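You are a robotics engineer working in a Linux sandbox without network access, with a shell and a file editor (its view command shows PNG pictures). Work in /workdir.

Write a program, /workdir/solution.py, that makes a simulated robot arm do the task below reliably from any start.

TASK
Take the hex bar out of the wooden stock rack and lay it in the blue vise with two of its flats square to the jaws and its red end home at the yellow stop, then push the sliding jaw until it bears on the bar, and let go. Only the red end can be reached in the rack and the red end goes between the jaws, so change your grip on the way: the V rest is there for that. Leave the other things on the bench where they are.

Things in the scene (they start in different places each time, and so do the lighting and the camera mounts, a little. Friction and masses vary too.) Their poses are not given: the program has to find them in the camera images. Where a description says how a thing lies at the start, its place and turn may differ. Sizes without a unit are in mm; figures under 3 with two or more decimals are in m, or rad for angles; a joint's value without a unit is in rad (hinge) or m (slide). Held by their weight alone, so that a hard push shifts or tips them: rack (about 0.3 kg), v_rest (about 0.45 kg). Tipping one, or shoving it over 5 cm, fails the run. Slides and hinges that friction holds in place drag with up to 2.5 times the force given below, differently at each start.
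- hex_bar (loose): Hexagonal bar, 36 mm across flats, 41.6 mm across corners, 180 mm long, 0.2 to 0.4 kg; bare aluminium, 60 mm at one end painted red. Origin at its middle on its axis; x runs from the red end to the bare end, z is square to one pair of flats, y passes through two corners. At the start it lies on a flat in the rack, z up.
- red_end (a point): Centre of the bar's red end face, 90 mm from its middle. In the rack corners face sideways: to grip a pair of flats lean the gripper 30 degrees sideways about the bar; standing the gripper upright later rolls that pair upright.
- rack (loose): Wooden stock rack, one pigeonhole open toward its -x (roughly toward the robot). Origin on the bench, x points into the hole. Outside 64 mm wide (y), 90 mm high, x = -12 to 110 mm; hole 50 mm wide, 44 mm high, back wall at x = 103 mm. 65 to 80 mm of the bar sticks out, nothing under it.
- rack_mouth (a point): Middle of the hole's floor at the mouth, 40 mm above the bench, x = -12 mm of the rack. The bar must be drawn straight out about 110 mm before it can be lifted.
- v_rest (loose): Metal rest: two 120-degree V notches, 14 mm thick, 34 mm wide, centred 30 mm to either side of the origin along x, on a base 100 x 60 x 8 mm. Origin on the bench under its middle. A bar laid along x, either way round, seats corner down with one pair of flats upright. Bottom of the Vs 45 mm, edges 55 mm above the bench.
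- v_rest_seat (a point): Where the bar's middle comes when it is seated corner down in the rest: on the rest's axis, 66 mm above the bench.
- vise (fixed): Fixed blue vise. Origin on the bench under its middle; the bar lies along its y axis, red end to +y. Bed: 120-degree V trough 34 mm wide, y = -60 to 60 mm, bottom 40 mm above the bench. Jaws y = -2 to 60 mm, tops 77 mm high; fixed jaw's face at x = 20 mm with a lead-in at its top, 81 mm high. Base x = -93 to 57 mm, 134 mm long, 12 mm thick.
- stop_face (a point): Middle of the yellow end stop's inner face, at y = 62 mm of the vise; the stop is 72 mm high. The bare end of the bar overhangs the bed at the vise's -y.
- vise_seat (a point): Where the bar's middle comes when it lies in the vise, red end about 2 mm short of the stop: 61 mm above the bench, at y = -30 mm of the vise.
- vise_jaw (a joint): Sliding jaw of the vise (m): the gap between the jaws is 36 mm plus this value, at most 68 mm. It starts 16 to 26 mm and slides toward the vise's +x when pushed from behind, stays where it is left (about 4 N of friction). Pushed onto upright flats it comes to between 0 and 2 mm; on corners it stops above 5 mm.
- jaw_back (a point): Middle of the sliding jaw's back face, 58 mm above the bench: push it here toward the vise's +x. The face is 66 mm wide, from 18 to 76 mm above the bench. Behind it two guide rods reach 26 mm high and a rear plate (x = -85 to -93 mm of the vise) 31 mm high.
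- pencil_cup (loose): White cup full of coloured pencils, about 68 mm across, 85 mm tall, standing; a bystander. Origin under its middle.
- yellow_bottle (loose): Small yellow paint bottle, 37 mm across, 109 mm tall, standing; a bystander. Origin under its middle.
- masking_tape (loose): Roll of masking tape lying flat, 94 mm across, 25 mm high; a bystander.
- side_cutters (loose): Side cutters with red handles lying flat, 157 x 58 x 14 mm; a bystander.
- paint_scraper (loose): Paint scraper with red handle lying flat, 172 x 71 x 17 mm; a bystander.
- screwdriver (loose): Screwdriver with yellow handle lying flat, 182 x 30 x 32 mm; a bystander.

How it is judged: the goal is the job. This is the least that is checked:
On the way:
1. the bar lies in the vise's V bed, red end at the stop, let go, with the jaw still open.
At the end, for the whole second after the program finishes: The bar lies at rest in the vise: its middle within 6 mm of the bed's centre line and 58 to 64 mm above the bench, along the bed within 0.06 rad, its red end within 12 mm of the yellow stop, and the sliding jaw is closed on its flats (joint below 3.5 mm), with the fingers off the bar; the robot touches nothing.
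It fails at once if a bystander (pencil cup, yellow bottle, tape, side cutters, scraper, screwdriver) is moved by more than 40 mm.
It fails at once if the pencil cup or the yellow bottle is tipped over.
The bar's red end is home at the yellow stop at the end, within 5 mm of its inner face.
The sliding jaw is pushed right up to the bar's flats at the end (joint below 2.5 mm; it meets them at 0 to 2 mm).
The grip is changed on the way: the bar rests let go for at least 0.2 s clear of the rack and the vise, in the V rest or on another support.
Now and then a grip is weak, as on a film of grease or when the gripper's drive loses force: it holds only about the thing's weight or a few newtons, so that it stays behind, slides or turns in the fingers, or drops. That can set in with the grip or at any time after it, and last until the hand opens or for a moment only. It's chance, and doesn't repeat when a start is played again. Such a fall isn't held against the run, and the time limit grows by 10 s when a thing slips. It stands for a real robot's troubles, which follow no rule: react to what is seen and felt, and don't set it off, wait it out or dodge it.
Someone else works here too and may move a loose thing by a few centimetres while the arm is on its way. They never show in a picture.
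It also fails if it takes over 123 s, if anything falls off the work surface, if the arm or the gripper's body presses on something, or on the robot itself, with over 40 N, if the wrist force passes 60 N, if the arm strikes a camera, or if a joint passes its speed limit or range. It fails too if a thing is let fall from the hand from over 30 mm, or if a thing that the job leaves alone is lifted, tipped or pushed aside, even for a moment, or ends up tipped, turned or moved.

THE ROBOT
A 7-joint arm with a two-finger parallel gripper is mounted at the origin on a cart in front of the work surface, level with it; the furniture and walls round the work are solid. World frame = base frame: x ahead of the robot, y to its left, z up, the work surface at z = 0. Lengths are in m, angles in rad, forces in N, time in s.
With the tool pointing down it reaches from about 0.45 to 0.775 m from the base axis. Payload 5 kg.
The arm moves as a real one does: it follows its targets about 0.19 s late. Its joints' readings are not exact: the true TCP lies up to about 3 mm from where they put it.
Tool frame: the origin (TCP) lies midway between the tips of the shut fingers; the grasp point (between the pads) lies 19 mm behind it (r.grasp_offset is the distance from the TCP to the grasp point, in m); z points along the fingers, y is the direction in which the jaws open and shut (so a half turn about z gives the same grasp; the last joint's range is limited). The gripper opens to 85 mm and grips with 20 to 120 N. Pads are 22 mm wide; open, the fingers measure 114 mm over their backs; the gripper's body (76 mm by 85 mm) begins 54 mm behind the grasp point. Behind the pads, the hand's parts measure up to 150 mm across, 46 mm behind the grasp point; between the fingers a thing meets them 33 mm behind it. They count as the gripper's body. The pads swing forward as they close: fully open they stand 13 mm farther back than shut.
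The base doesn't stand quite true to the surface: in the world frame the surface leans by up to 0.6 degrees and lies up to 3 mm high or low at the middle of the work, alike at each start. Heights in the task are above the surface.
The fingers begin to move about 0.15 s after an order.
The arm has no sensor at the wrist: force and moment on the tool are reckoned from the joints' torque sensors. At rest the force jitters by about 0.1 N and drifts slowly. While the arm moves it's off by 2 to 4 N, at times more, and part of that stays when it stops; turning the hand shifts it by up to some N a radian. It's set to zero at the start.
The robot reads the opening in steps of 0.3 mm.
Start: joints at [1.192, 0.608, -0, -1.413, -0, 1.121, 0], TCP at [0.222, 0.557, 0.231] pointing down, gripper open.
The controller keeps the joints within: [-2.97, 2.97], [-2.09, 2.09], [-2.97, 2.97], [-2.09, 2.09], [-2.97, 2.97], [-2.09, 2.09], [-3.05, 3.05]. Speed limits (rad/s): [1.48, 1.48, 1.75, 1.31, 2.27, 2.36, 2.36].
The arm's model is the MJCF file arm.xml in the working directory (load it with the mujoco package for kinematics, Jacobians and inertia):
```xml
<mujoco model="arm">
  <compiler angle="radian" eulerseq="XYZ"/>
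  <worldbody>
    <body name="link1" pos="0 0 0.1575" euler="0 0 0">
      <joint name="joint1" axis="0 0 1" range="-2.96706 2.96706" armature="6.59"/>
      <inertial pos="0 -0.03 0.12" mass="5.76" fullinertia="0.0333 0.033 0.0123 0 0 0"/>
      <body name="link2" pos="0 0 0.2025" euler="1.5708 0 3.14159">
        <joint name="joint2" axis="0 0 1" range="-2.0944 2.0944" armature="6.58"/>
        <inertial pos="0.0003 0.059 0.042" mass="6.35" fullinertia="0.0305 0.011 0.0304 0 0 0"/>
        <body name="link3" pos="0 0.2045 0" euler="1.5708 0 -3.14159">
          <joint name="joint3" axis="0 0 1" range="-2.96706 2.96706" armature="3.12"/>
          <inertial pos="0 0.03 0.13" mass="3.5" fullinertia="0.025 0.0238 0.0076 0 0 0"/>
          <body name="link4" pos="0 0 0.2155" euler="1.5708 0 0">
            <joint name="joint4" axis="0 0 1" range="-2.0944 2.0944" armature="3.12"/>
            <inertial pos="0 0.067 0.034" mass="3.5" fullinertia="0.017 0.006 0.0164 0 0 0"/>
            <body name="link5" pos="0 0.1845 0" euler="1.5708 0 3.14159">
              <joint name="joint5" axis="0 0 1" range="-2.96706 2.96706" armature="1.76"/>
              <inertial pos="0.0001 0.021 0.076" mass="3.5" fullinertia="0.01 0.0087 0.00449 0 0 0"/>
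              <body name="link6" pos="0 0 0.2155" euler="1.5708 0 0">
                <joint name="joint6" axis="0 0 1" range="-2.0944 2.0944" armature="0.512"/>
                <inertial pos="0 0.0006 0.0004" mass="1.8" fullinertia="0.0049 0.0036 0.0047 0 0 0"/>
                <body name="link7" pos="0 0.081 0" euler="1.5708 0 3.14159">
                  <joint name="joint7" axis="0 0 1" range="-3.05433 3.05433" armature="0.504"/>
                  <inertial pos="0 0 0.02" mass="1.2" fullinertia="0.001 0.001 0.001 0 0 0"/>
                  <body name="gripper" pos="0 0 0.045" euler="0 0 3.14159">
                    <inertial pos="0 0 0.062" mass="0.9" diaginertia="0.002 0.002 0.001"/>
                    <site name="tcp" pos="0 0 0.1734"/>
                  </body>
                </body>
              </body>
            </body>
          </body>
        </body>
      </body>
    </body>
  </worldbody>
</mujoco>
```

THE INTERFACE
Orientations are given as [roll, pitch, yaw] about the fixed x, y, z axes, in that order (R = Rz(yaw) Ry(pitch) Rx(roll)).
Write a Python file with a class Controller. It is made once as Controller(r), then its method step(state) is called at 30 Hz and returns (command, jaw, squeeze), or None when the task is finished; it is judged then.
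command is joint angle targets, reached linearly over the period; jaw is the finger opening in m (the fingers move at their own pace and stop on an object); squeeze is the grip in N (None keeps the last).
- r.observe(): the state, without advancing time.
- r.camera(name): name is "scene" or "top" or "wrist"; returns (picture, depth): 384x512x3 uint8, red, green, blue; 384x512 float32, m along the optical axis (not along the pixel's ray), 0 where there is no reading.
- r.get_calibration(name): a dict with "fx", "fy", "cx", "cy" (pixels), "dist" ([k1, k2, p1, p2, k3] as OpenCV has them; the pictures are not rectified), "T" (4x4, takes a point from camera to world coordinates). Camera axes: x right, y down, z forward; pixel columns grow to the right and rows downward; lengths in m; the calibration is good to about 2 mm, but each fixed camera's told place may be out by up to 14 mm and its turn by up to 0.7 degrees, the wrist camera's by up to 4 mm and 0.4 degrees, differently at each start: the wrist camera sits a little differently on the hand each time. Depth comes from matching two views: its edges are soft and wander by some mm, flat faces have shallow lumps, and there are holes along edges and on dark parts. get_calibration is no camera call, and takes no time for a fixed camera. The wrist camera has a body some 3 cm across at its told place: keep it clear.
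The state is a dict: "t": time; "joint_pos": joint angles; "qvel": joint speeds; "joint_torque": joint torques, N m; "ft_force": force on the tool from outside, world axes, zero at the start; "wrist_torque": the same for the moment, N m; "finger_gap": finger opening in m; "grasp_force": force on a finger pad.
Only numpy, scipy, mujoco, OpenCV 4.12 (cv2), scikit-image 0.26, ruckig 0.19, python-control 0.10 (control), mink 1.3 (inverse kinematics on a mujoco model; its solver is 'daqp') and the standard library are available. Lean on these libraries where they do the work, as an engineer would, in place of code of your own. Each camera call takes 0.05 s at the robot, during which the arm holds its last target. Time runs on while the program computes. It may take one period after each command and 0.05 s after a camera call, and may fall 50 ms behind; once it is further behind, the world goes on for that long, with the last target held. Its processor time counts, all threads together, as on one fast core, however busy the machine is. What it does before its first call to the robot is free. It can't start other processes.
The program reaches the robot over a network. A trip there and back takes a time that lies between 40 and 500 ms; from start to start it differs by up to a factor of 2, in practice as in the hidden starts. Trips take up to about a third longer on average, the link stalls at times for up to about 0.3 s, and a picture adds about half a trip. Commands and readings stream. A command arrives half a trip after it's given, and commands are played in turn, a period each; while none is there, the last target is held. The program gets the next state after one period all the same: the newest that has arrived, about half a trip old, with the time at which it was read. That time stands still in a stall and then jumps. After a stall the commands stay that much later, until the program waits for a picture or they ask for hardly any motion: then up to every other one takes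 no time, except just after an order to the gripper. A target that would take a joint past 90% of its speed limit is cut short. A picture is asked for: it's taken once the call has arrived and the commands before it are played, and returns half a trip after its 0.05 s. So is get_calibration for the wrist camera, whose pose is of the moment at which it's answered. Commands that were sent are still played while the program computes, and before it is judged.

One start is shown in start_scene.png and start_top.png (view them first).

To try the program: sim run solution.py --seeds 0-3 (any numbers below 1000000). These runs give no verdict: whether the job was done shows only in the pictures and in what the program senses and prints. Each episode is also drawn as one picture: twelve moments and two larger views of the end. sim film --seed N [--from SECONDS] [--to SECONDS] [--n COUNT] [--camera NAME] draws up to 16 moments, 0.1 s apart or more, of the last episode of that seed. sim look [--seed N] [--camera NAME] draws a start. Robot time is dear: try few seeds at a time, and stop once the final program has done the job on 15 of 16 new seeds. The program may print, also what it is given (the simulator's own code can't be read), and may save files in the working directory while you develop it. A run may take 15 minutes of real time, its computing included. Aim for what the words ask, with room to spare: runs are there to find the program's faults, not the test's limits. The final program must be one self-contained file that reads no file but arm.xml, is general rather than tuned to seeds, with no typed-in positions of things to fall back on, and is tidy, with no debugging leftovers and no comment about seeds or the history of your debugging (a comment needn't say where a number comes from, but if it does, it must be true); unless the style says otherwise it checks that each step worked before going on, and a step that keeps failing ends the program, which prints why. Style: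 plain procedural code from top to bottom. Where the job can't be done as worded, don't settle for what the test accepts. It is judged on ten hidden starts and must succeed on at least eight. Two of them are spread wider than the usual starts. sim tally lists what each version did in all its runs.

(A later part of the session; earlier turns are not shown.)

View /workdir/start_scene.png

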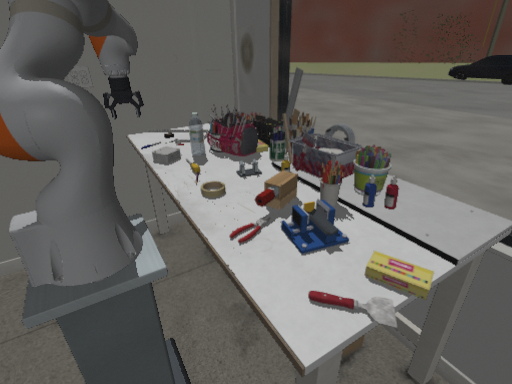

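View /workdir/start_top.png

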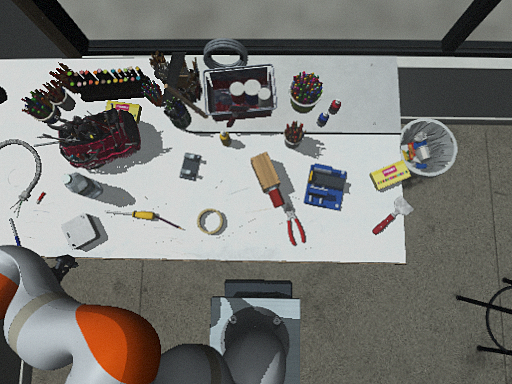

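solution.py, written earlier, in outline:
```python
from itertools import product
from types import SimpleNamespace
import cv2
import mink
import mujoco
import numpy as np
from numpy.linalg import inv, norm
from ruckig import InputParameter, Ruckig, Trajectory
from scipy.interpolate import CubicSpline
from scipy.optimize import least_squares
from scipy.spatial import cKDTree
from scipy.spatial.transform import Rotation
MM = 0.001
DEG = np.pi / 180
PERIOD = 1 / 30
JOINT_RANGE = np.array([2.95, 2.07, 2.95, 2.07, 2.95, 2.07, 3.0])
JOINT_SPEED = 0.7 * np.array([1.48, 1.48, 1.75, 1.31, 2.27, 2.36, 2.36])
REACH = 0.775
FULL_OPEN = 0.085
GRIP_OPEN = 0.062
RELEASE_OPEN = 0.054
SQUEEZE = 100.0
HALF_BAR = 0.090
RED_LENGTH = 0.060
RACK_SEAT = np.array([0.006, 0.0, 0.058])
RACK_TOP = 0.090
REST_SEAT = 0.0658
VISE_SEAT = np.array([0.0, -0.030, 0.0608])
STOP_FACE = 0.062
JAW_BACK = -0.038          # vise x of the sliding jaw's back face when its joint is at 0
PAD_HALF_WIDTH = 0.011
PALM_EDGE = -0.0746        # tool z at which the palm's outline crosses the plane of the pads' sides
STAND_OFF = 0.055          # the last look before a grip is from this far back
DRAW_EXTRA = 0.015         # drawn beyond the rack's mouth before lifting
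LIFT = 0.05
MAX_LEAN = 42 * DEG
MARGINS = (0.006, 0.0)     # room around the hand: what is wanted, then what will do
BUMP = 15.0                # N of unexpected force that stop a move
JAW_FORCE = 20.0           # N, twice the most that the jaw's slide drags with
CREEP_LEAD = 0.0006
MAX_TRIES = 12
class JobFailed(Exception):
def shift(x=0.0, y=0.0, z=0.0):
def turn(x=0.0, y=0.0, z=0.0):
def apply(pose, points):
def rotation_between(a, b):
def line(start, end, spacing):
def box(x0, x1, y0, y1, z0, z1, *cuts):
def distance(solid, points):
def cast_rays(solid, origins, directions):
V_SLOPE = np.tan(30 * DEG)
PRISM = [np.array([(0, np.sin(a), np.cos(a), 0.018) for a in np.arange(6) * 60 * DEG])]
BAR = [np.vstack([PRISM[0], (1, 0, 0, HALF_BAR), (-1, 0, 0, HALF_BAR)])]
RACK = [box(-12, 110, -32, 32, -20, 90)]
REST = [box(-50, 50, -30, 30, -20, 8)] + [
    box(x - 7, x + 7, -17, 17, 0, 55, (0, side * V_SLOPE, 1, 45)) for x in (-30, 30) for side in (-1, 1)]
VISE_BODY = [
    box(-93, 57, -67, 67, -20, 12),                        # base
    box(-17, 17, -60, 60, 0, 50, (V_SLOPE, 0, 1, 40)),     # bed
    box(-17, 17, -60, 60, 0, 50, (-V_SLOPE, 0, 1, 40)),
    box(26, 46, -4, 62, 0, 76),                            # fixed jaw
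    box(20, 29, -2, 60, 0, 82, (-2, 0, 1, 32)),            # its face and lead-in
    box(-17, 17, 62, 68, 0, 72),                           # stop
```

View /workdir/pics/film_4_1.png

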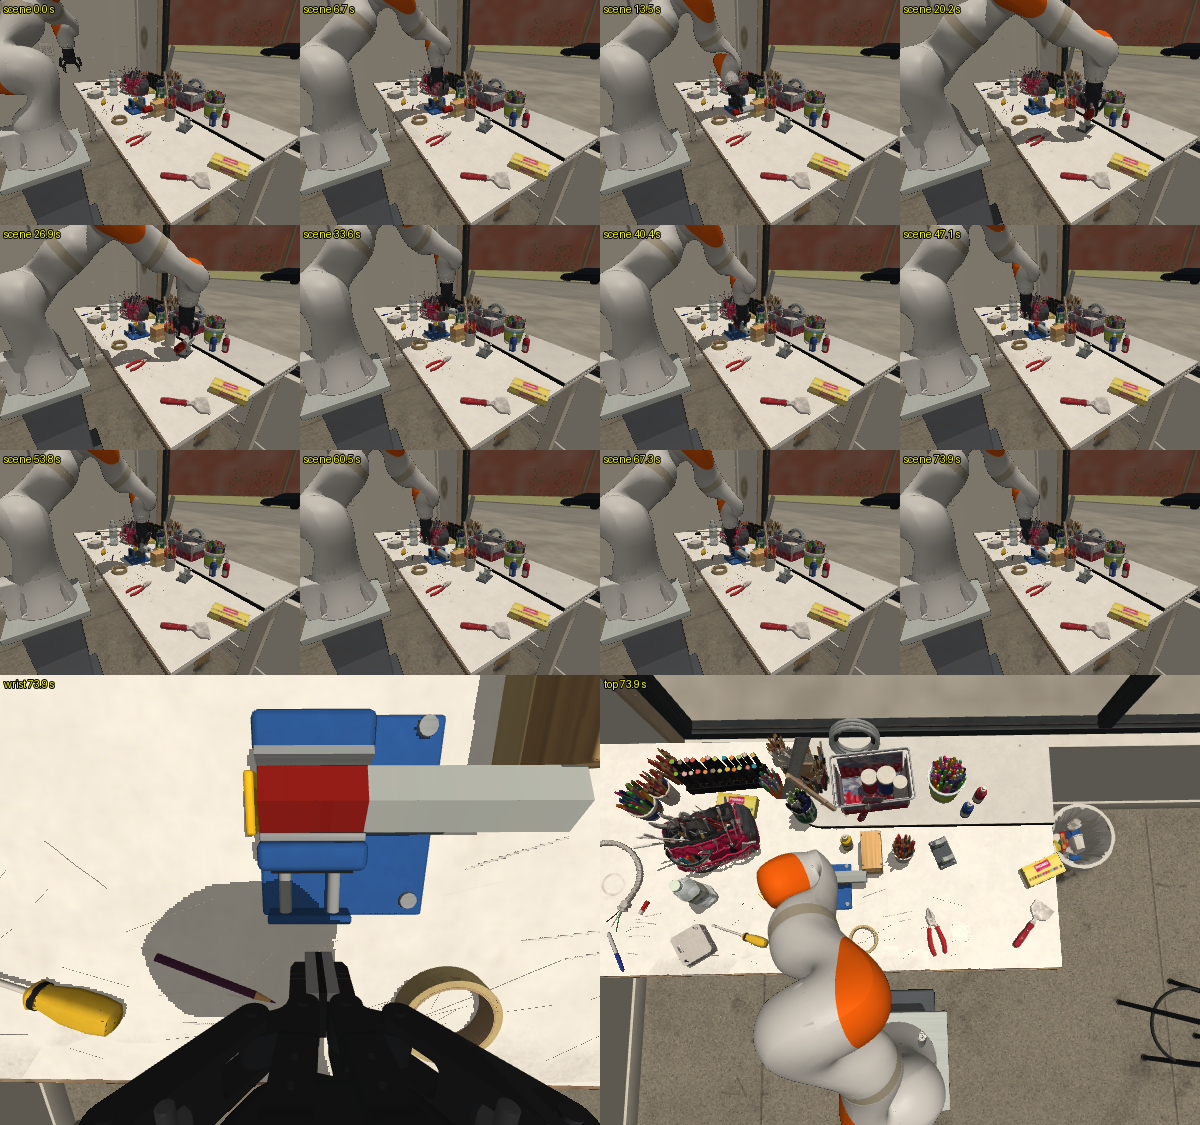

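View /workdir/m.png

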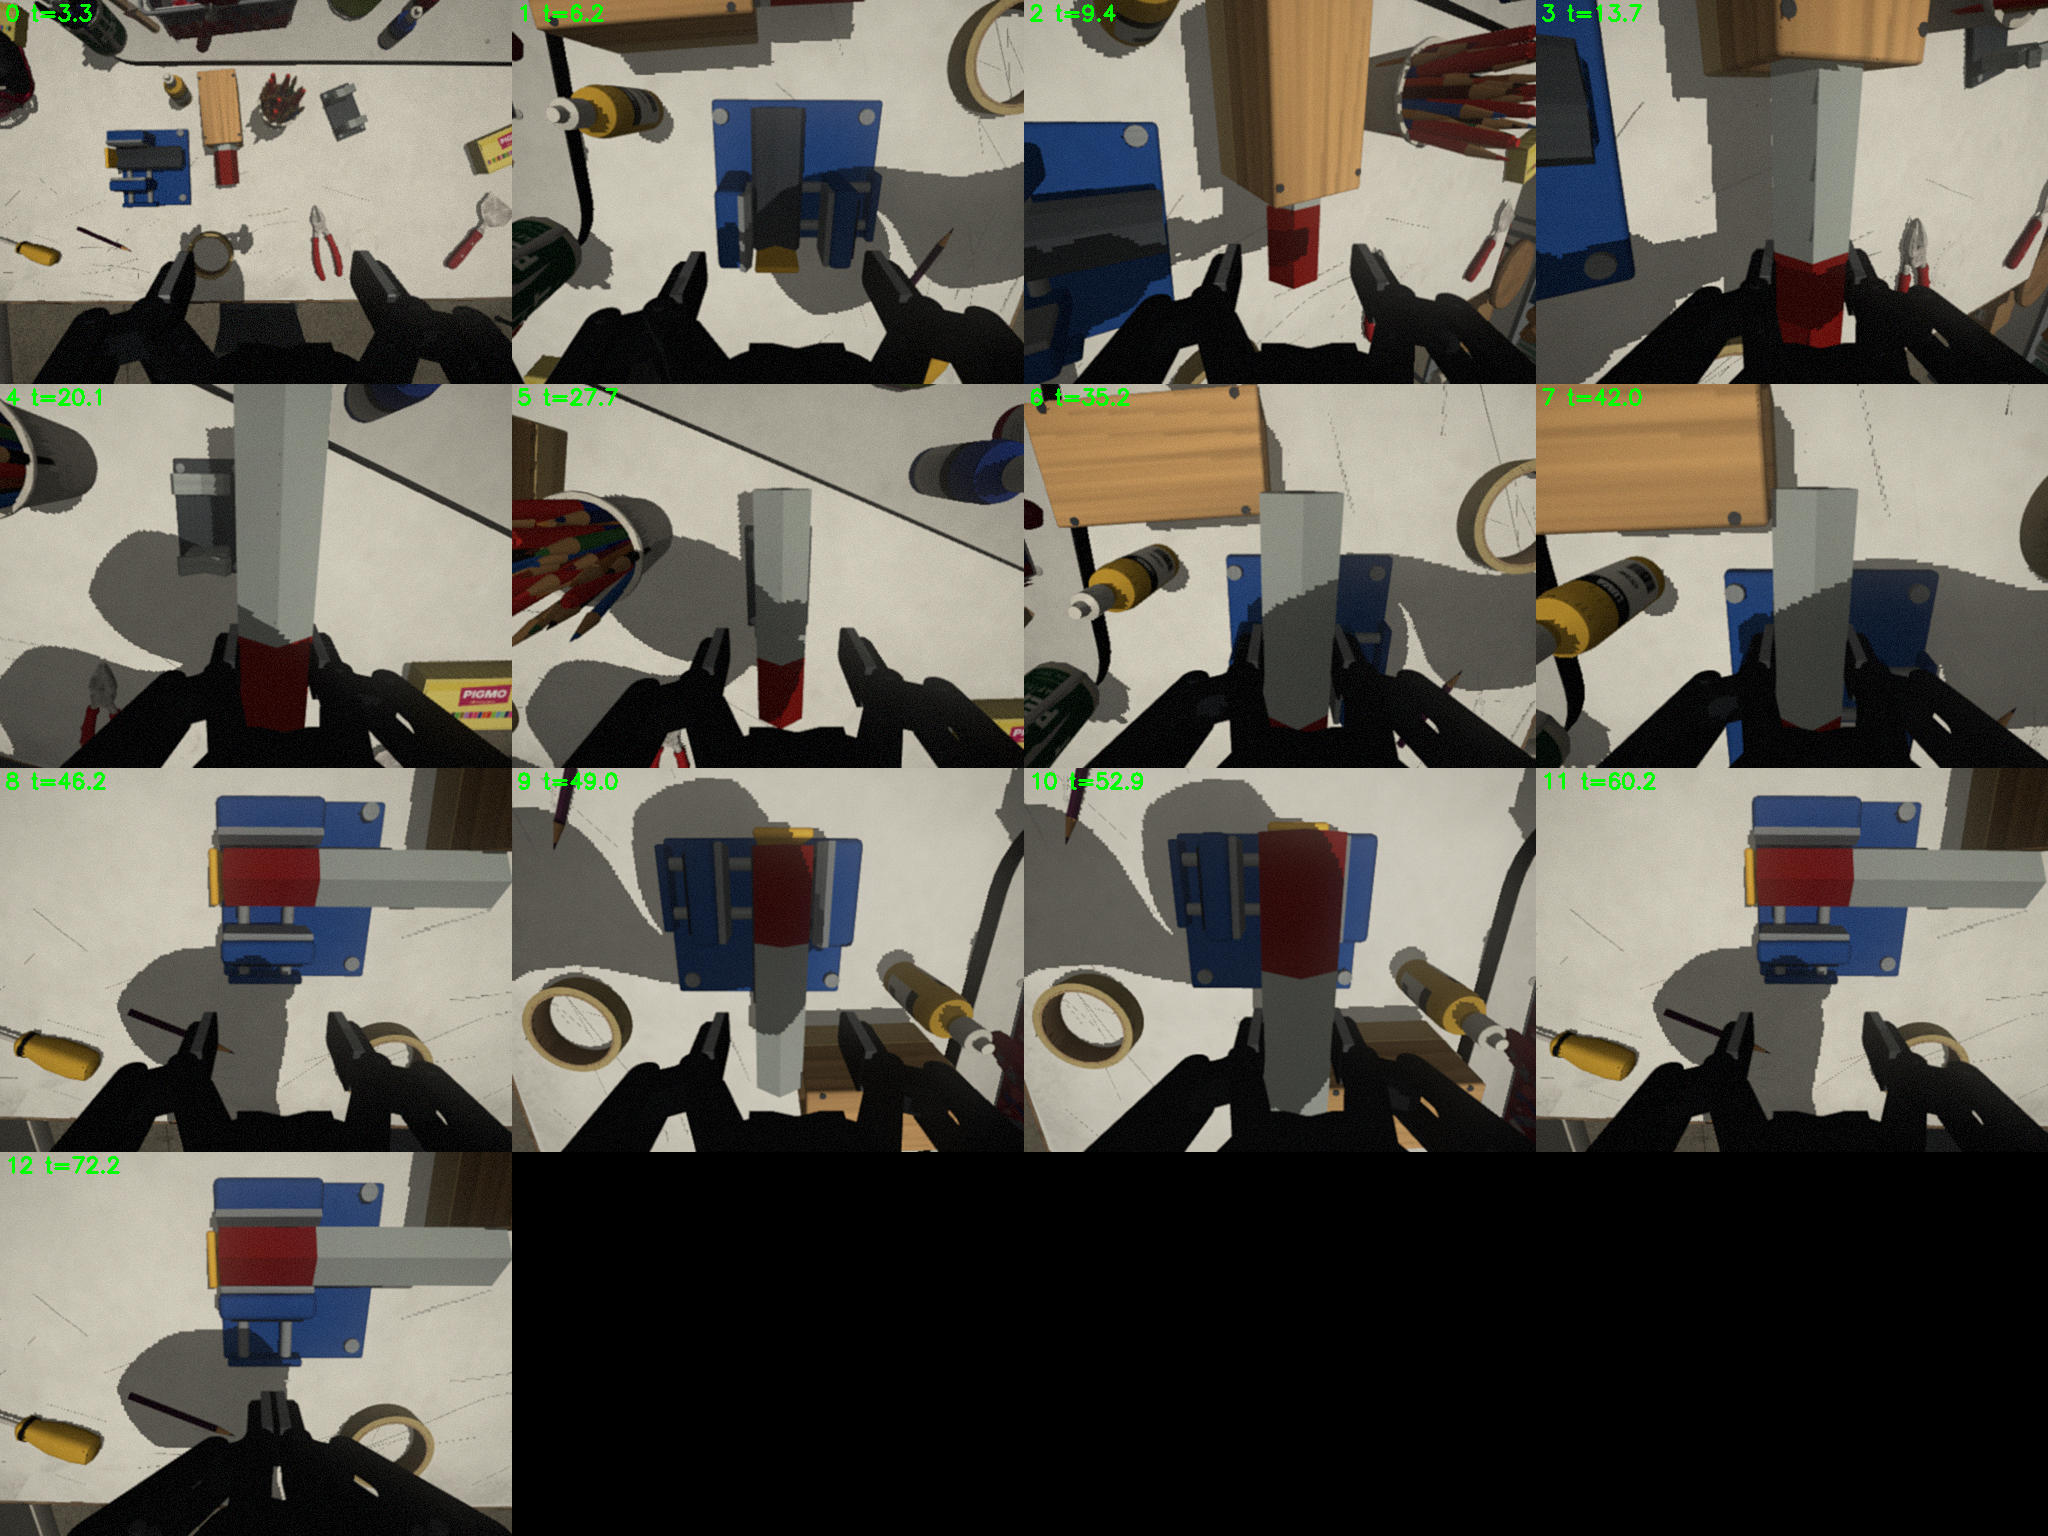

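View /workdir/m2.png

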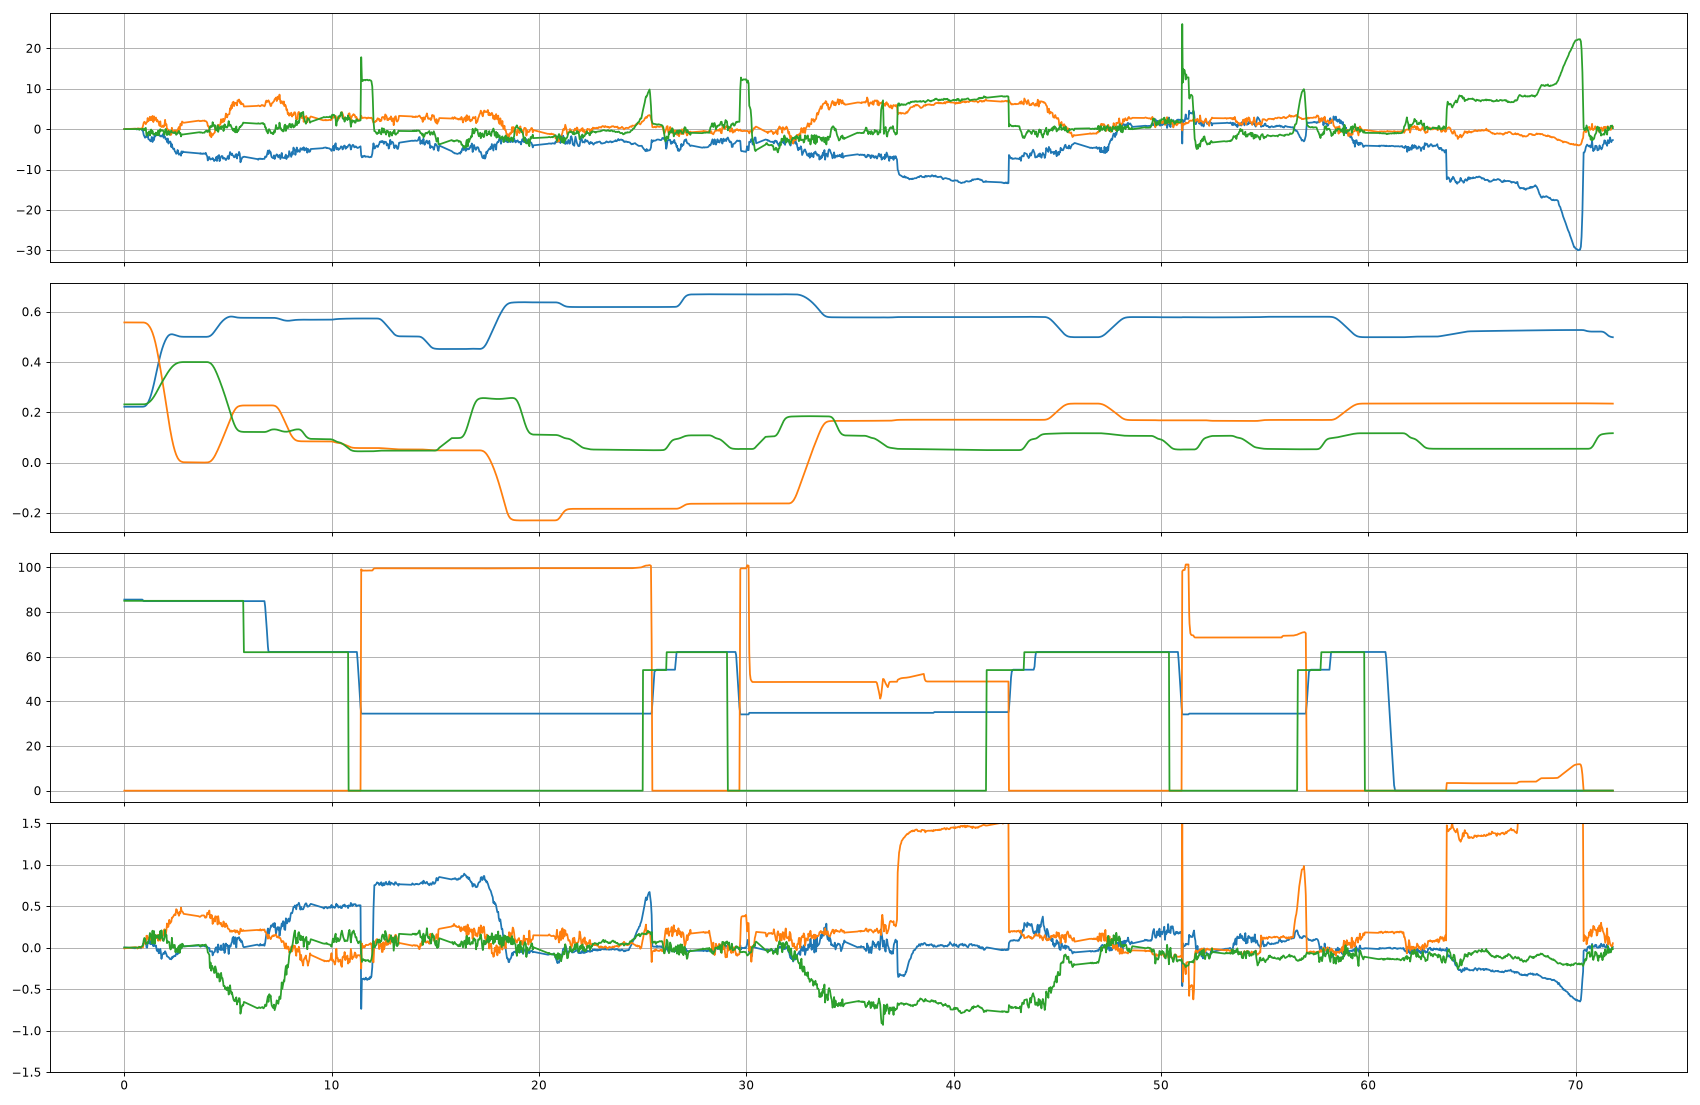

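```bash
cd /workdir; cat > t3.py <<'E'
import sys,pickle,numpy as np
from solution import *
np.set_printoptions(precision=2,suppress=True,linewidth=160)
R=pickle.load(open('d/r_%03d.pkl'%int(sys.argv[1]),'rb'))
for s,c in R['log'][:-1][::int(sys.argv[4]) if len(sys.argv)>4 else 1]:
    if float(sys.argv[2])<s['t']<float(sys.argv[3]): print('%.2f'%s['t'],tool_pose(s['joint_pos'])[:3,3]*1e3,s['ft_force'],s['wrist_torque'],'%.1f %.0f'%(s['finger_gap']*1e3,s['grasp_force']))
E
python t3.py 3 29.5 30.6; echo; python t3.py 3 36.2 37.8 2; python t3.py 3 37.8 42 12; echo;python t3.py 3 50.9 51.9; python t3.py 3 63.6 70.6 8; sim film --seed 1 --from 35.5 --to 43 --n 8 --camera top
```

```text
29.51 [ 669.06 -163.05   53.85] [-3.13 -0.11  1.77] [ 0.01 -0.09  0.02] 60.7 0
29.53 [ 669.12 -163.07   53.82] [-2.95 -0.23  1.64] [ 0.01 -0.07  0.01] 57.3 0
29.56 [ 669.1  -163.07   53.75] [-2.81 -0.02  1.84] [ 0.01 -0.1   0.01] 53.8 0
29.61 [ 669.09 -163.02   53.66] [-2.98 -0.22  1.82] [-0.   -0.08  0.  ] 46.2 0
29.63 [ 669.08 -163.05   53.64] [-2.89 -0.41  1.81] [-0.   -0.08 -0.02] 42.4 0
29.67 [ 669.1  -163.03   53.63] [-2.84 -0.22  1.8 ] [-0.01 -0.08  0.  ] 37.6 0
29.71 [ 669.3  -163.13   54.05] [-2.95 -0.12  9.92] [ 0.03  0.1  -0.05] 34.2 99
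29.74 [ 669.36 -163.06   54.07] [-5.31 -0.46 12.76] [-0.02  0.34 -0.05] 34.2 100
29.77 [ 669.35 -163.08   54.08] [-5.47 -0.43 12.28] [-0.01  0.37 -0.05] 34.2 100
29.80 [ 669.32 -163.08   54.02] [-5.47 -0.47 12.09] [-0.    0.38 -0.05] 34.2 100
29.82 [ 669.34 -163.09   54.04] [-5.45 -0.52 12.16] [-0.    0.38 -0.05] 34.2 100
29.87 [ 669.39 -163.13   54.09] [-5.54 -0.46 12.32] [-0.    0.38 -0.05] 34.2 100
29.90 [ 669.35 -163.09   54.05] [-5.52 -0.4  12.28] [-0.01  0.38 -0.05] 34.2 100
29.93 [ 669.34 -163.09   54.05] [-5.59 -0.48 12.27] [ 0.    0.38 -0.05] 34.2 100
29.98 [ 669.32 -163.11   54.01] [-5.62 -0.45 12.34] [-0.01  0.4  -0.05] 34.2 100
29.99 [ 669.35 -163.15   54.05] [-5.6  -0.42 12.3 ] [ 0.    0.39 -0.06] 34.2 100
30.04 [ 669.35 -163.09   54.04] [-4.24 -0.43 11.5 ] [ 0.05  0.2  -0.09] 34.2 101
30.07 [ 669.33 -163.12   53.99] [-5.11 -0.54 12.04] [ 0.1   0.29 -0.09] 34.2 101
30.11 [ 669.37 -163.06   54.01] [-5.23 -0.54 11.36] [ 0.09  0.3  -0.08] 34.2 101
30.14 [ 669.31 -163.08   53.87] [-3.12 -1.05  5.77] [-0.05 -0.04 -0.07] 34.8 62
30.18 [ 669.31 -163.12   53.83] [-3.28 -0.48  5.34] [ 0.01  0.01 -0.06] 34.8 52
30.21 [ 669.29 -163.08   53.81] [-3.   -0.53  4.75] [-0.01 -0.05 -0.06] 34.8 50
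30.24 [ 669.27 -163.06   53.83] [-2.45 -0.45  2.67] [-0.04 -0.17 -0.05] 34.8 49
30.27 [ 669.22 -163.1    53.9 ] [-2.84 -0.9  -1.5 ] [-0.1  -0.08  0.01] 34.8 49
30.30 [ 669.09 -163.05   54.  ] [-3.73 -0.37 -2.71] [-0.01  0.02  0.01] 34.8 49
30.33 [ 668.97 -163.01   54.56] [-3.87 -0.16 -3.13] [0.01 0.02 0.01] 34.8 49
30.37 [ 668.9  -163.02   55.65] [-2.65  0.24 -3.58] [0.02 0.02 0.04] 34.8 49
30.41 [ 668.87 -163.03   57.93] [-2.08  0.25 -5.1 ] [0.   0.12 0.02] 34.8 49
30.44 [ 668.85 -162.96   60.51] [-2.07  0.58 -5.44] [0.   0.15 0.07] 34.8 49
30.48 [ 668.86 -163.01   63.84] [-3.51  0.61 -5.18] [-0.    0.19  0.07] 34.8 49

36.26 [577.29 166.13  92.34] [-6.74  6.94 -0.46] [ 0.01  0.21 -0.7 ] 34.8 49
36.33 [577.27 166.19  88.63] [-6.84  6.   -1.33] [ 0.06  0.2  -0.68] 34.8 47
36.39 [577.22 166.17  85.39] [-6.08  5.86 -0.87] [ 0.02  0.18 -0.61] 34.8 44
36.46 [577.25 166.21  81.64] [-6.82  6.5  -0.85] [ 0.05  0.2  -0.69] 34.8 41
36.52 [577.4  166.25  77.89] [-7.56  6.5   5.41] [ 0.17  0.32 -0.91] 34.8 44
36.59 [577.41 166.24  73.99] [-6.99  6.17  7.13] [ 0.01  0.33 -0.93] 34.8 50
36.67 [577.31 166.24  69.4 ] [-7.44  6.08 -0.13] [ 0.02  0.28 -0.8 ] 34.8 49
36.72 [577.23 166.15  66.37] [-7.09  6.37  0.52] [-0.05  0.27 -0.77] 34.8 48
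36.79 [577.19 166.12  62.61] [-6.17  6.07 -1.84] [ 0.09  0.17 -0.68] 34.8 47
36.87 [577.19 166.16  60.24] [-7.19  5.65 -0.46] [-0.    0.23 -0.76] 34.8 48
36.92 [577.23 166.25  59.08] [-6.77  5.35  0.3 ] [-0.06  0.31 -0.72] 34.8 49
37.00 [577.41 166.69  57.95] [-7.21  5.25  0.33] [-0.07  0.32 -0.75] 34.8 49
37.07 [577.72 167.27  57.01] [-6.88  5.71  0.75] [-0.07  0.31 -0.72] 34.8 49
37.12 [577.97 167.83  56.34] [-6.7   5.86 -0.59] [ 0.04  0.27 -0.72] 34.8 49
37.20 [578.44 168.84  55.31] [-6.7   5.93 -1.36] [ 0.1   0.26 -0.74] 34.8 49
37.27 [578.69 169.4   54.67] [-7.56  5.95 -1.15] [ 0.08  0.34 -0.73] 34.8 49
37.33 [578.71 169.7   54.35] [-10.32   3.68   6.33] [-0.35  0.99 -0.68] 34.8 50
37.39 [578.74 169.84  54.17] [-11.32   4.01   5.79] [-0.32  1.18 -0.68] 34.8 50
37.47 [578.75 169.99  54.08] [-11.54   3.8    6.18] [-0.33  1.26 -0.67] 34.8 50
37.52 [578.77 170.03  54.02] [-11.74   3.96   6.13] [-0.34  1.3  -0.67] 34.8 50
37.60 [578.75 170.03  53.95] [-11.89   3.87   6.12] [-0.34  1.33 -0.69] 34.8 50
37.67 [578.73 170.09  53.94] [-12.01   3.84   6.  ] [-0.32  1.35 -0.68] 34.8 51
37.72 [578.77 170.08  53.9 ] [-11.89   4.21   6.16] [-0.29  1.36 -0.67] 34.8 51
37.79 [578.77 170.09  53.88] [-12.04   4.4    6.36] [-0.21  1.37 -0.68] 34.8 51
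38.07 [578.73 170.22  53.55] [-12.28   5.74   6.74] [-0.03  1.41 -0.69] 34.8 51
38.45 [578.76 170.22  53.13] [-11.75   5.28   6.8 ] [ 0.05  1.42 -0.62] 34.8 52
38.86 [578.79 170.25  52.62] [-11.74   6.02   6.92] [ 0.04  1.41 -0.65] 34.8 49
39.26 [578.72 170.3   52.12] [-11.87   6.63   7.27] [ 0.03  1.42 -0.68] 35.2 49
39.67 [578.73 170.26  51.65] [-12.22   6.76   7.38] [ 0.02  1.44 -0.7 ] 35.2 49
40.07 [578.72 170.27  51.13] [-12.71   6.42   7.21] [ 0.03  1.44 -0.74] 35.2 49
40.47 [578.74 170.27  50.74] [-13.22   6.79   7.3 ] [ 0.02  1.47 -0.78] 35.2 49
40.86 [578.73 170.23  50.29] [-12.74   6.98   7.24] [ 0.05  1.46 -0.73] 35.2 49
41.27 [578.73 170.24  49.8 ] [-12.54   7.02   7.75] [-0.    1.47 -0.72] 35.2 49

50.92 [577.77 167.84  51.54] [2.35 1.67 1.61] [ 0.18 -0.1  -0.15] 47.6 0
50.95 [577.77 167.87  51.5 ] [2.31 1.61 1.78] [ 0.19 -0.1  -0.15] 43.8 0
50.99 [577.76 167.87  51.49] [2.28 1.83 1.93] [ 0.19 -0.11 -0.14] 37.6 0
51.02 [578.26 167.93  51.77] [-3.56 -0.34 25.99] [-0.46  1.55 -0.18] 34.2 98
51.05 [578.28 167.91  51.97] [ 2.29  1.33 11.53] [ 0.06 -0.41 -0.19] 34.2 99
51.08 [578.26 167.92  51.91] [ 1.91  1.11 14.79] [ 0.01 -0.22 -0.19] 34.2 99
51.11 [578.23 167.94  51.9 ] [ 1.9   1.2  14.54] [ 0.02 -0.23 -0.2 ] 34.2 99
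51.14 [578.26 167.92  51.91] [ 1.91  1.15 14.54] [ 0.02 -0.21 -0.2 ] 34.2 99
51.19 [578.22 167.94  51.87] [ 3.63  1.62 12.26] [ 0.05 -0.32 -0.23] 34.2 101
51.22 [578.18 167.94  51.84] [ 2.57  1.39 13.51] [ 0.04 -0.18 -0.22] 34.2 101
51.24 [578.18 167.94  51.84] [ 2.51  1.41 12.72] [ 0.05 -0.18 -0.22] 34.2 101
51.29 [578.18 167.9   51.82] [ 2.58  1.53 12.76] [ 0.04 -0.17 -0.22] 34.2 101
51.33 [578.23 167.92  51.84] [ 2.51  1.55 12.8 ] [ 0.04 -0.17 -0.21] 34.2 101
51.36 [578.2  167.88  51.8 ] [4.55 2.01 7.79] [ 0.16 -0.58 -0.17] 34.5 79
51.38 [578.14 167.92  51.7 ] [3.85 2.07 7.55] [ 0.13 -0.47 -0.17] 34.5 75
51.42 [578.16 167.9   51.72] [3.98 2.13 8.33] [ 0.14 -0.47 -0.17] 34.5 70
51.45 [578.21 167.91  51.74] [3.99 2.03 8.51] [ 0.13 -0.45 -0.17] 34.5 70
51.48 [578.16 167.93  51.72] [3.88 2.1  8.37] [ 0.13 -0.45 -0.17] 34.5 70
51.52 [578.21 167.91  51.76] [3.83 2.08 8.09] [ 0.13 -0.46 -0.16] 34.5 70
51.56 [578.18 167.88  51.77] [4.57 2.4  4.71] [ 0.18 -0.62 -0.18] 34.5 70
51.59 [578.12 167.92  51.84] [4.19 2.54 0.69] [ 0.21 -0.51 -0.14] 34.5 69
51.62 [577.91 167.84  52.05] [ 2.34  2.22 -2.44] [ 0.13 -0.11 -0.14] 34.5 69
51.66 [577.75 167.87  52.76] [ 1.25  1.87 -3.02] [ 0.08 -0.04 -0.08] 34.5 69
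51.68 [577.64 167.83  53.6 ] [ 1.22  2.25 -4.3 ] [-0.01 -0.03 -0.06] 34.5 69
51.73 [577.56 167.81  55.85] [ 2.37  2.19 -4.94] [-0.05 -0.05 -0.14] 34.5 69
51.76 [577.59 167.8   58.49] [ 1.92  2.57 -3.9 ] [ 0.02 -0.06 -0.11] 34.5 69
51.78 [577.55 167.78  60.85] [ 2.05  2.15 -4.82] [-0.06 -0.04 -0.12] 34.5 69
51.83 [577.59 167.82  65.59] [ 1.59  1.69 -3.95] [-0.03 -0.03 -0.1 ] 34.5 69
51.86 [577.66 167.83  69.89] [ 1.3   1.86 -3.59] [-0.03 -0.03 -0.07] 34.5 69
51.88 [577.69 167.9   73.25] [ 2.01  3.39 -4.33] [-0.08 -0.02 -0.08] 34.5 69
63.75 [506.7  235.09  54.68] [-5.12 -0.54  0.63] [-0.04  0.09 -0.14] 0.0 0
64.03 [510.29 235.17  54.63] [-12.25  -0.77   5.56] [-0.13  1.48 -0.12] 0.0 3
64.28 [514.18 235.24  54.62] [-13.53  -1.61   6.65] [-0.21  1.43 -0.21] 0.0 3
64.56 [518.33 235.32  54.6 ] [-12.91  -1.6    7.54] [-0.26  1.38 -0.16] 0.0 3
64.83 [521.67 235.38  54.6 ] [-11.92  -0.66   7.54] [-0.26  1.32 -0.06] 0.0 3
65.09 [522.42 235.33  54.56] [-12.1   -0.53   7.38] [-0.26  1.33 -0.05] 0.0 3
65.36 [522.77 235.42  54.6 ] [-11.73  -0.4    7.13] [-0.25  1.35 -0.03] 0.0 3
65.62 [523.09 235.37  54.57] [-12.61  -0.31   7.24] [-0.27  1.35 -0.04] 0.0 3
65.89 [523.44 235.37  54.59] [-13.01  -0.71   7.15] [-0.27  1.37 -0.08] 0.0 3
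66.15 [523.74 235.39  54.55] [-12.56  -1.19   6.95] [-0.28  1.37 -0.12] 0.0 3
66.42 [524.11 235.44  54.58] [-12.98  -1.16   7.15] [-0.29  1.38 -0.12] 0.0 3
66.69 [524.37 235.42  54.55] [-12.8   -1.01   6.89] [-0.28  1.39 -0.1 ] 0.0 3
66.94 [524.69 235.4   54.56] [-13.09  -1.23   6.68] [-0.29  1.42 -0.13] 0.0 3
67.22 [525.   235.45  54.56] [-13.79  -1.14   7.78] [-0.3   1.54 -0.11] 0.0 4
67.48 [525.23 235.45  54.55] [-14.77  -1.76   8.11] [-0.33  1.69 -0.17] 0.0 4
67.76 [525.57 235.44  54.56] [-14.6   -1.18   8.16] [-0.31  1.69 -0.12] 0.0 4
68.03 [525.94 235.42  54.56] [-14.1   -1.49   8.  ] [-0.32  1.7  -0.11] 0.0 4
68.29 [526.08 235.45  54.55] [-16.34  -1.3   10.29] [-0.34  2.15 -0.08] 0.0 5
68.56 [526.29 235.48  54.52] [-16.72  -1.71  10.92] [-0.37  2.24 -0.11] 0.0 6
68.83 [526.71 235.46  54.58] [-17.43  -1.96  10.75] [-0.38  2.29 -0.13] 0.0 6
69.09 [526.97 235.49  54.52] [-17.55  -2.53  11.56] [-0.41  2.28 -0.18] 0.0 6
69.35 [527.08 235.48  54.54] [-20.78  -2.99  14.6 ] [-0.48  2.83 -0.2 ] 0.0 7
69.62 [527.15 235.45  54.54] [-24.93  -3.34  18.  ] [-0.54  3.6  -0.2 ] 0.0 9
69.89 [527.19 235.46  54.49] [-28.7   -3.64  21.04] [-0.61  4.37 -0.21] 0.0 11
70.16 [527.24 235.46  54.54] [-29.92  -4.    22.23] [-0.64  4.62 -0.19] 0.0 12
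70.42 [526.07 235.57  54.54] [-5.72 -0.44 -0.28] [-0.03  0.15 -0.17] 0.0 0
picture: /workdir/pics/part_0_1.png
```

View /workdir/pics/part_0_1.png

```bash
cd /workdir; sim film --seed 1 --from 36.0 --to 37.5 --n 12 --camera wrist; cat > ld.py <<'E'
import sys,pickle,numpy as np,time
from solution import *
np.set_printoptions(precision=2,suppress=True,linewidth=160)
def load(n):
    R=pickle.load(open('d/r_%03d.pkl'%n,'rb'));rb=SimpleNamespace(obstacles=np.zeros((0,3)));rb.mount,rb.matrix,rb.rays=R['cal']
    return R,rb,[make_view(rb,*p[1:5]) for p in R['pics']]
def sh(p): return None if p is None else np.r_[p[:3,3]*1e3,Rotation.from_matrix(p[:3,:3]).as_euler('xyz',degrees=True)]
H=np.arange(-90,91,10)*DEG
E
cat > t4.py <<'E'
from ld import *
R,rb,V=load(3)
vise=fit_on_bench(V[1],VISE_BODY,search_on_bench(V[0],VISE,H));print(sh(vise))
fig=None
import matplotlib; matplotlib.use('Agg'); import matplotlib.pyplot as plt
fig,ax=plt.subplots(figsize=(12,12))
for i in (0,1,6,7,8,11):
    P=apply(inv(vise),V[i].points)*1e3;P=P[(abs(P[:,2]-90)<2)&(abs(P[:,1]+150)<60)&(abs(P[:,0])<70)];ax.scatter(P[:,0],P[:,1],s=3,label=str(i))
ax.legend();ax.grid();ax.set_aspect(1);plt.savefig('m.png')
for i in (6,7,8,9,10,11,12):
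    b=search_bar(V[i]);print(i,None if b is None else sh(inv(vise)@b))
    if b is not None and i>7: leave_out_bar(V[i],b);v2=fit_on_bench(V[i],VISE_BODY,vise,(4,2.5));print('     ',None if v2 is None else sh(inv(vise)@v2))
E
python t4.py
```

View /workdir/m.png

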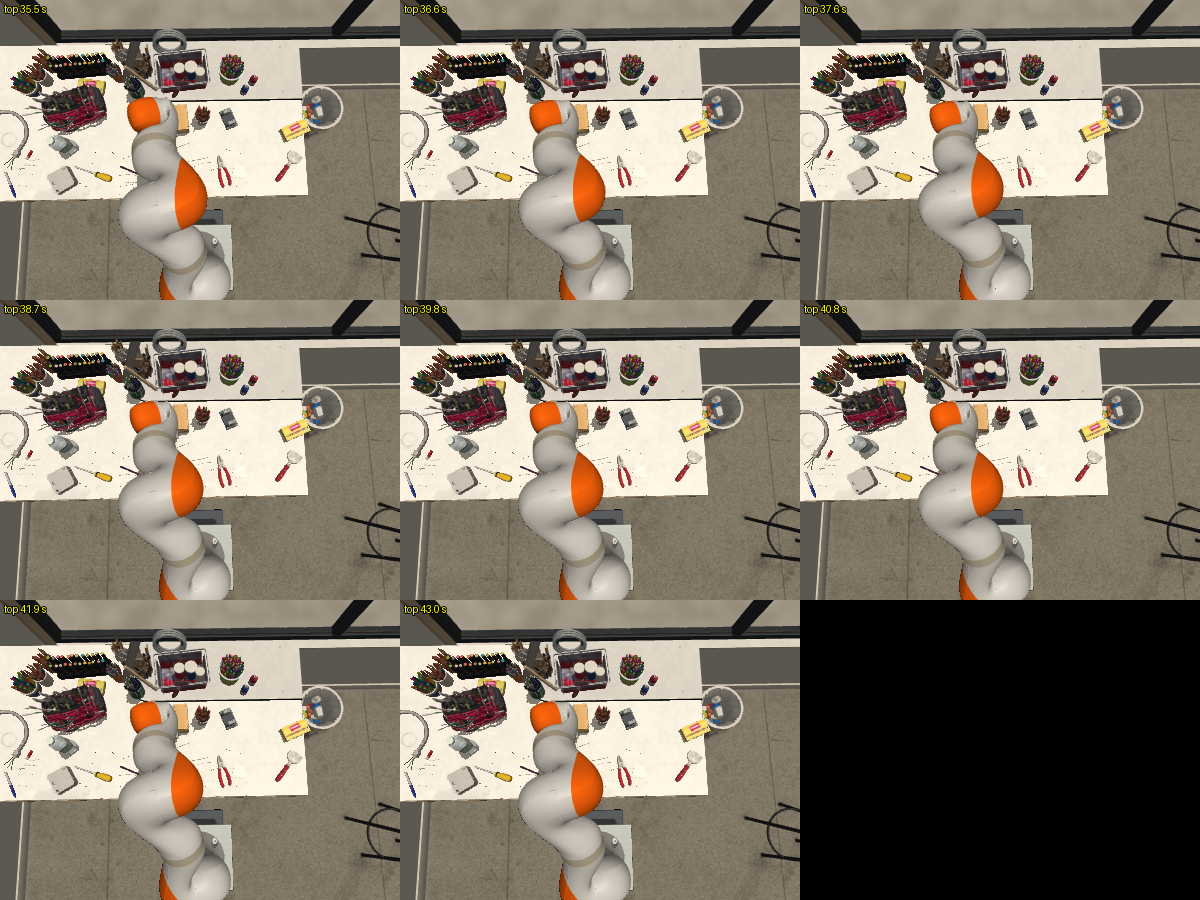

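```text
picture: /workdir/pics/part_1_1.png
[578.19 209.24   1.18   0.57   0.12   1.79]
6 [ -1.86 -33.96 115.45 -29.84   0.04 -89.88]
7 [ -0.07 -39.1   60.74  89.91  -0.03 -90.13]
8 [ -1.05 -30.49  60.37  29.8   -0.09 -90.4 ]
      [-1.89 -0.61 -0.22 -0.03  0.24 -0.75]
9 [ -1.81 -31.86  60.56 -30.32  -0.34 -90.31]
      [-2.46 -2.14 -0.11 -0.28  0.21 -0.92]
10 [ -2.54 -33.25 115.27  29.96   0.01 -89.96]
      [-1.59 -2.16  0.03 -0.28  0.2  -0.83]
11 [ -1.03 -29.2   60.39  29.53  -0.09 -90.43]
      [-1.83 -0.48 -0.23 -0.03  0.24 -0.62]
12 [  0.9  -29.12  61.54  29.69   0.   -90.36]
      [-1.95 -1.23 -0.22 -0.03  0.24 -0.84]
```

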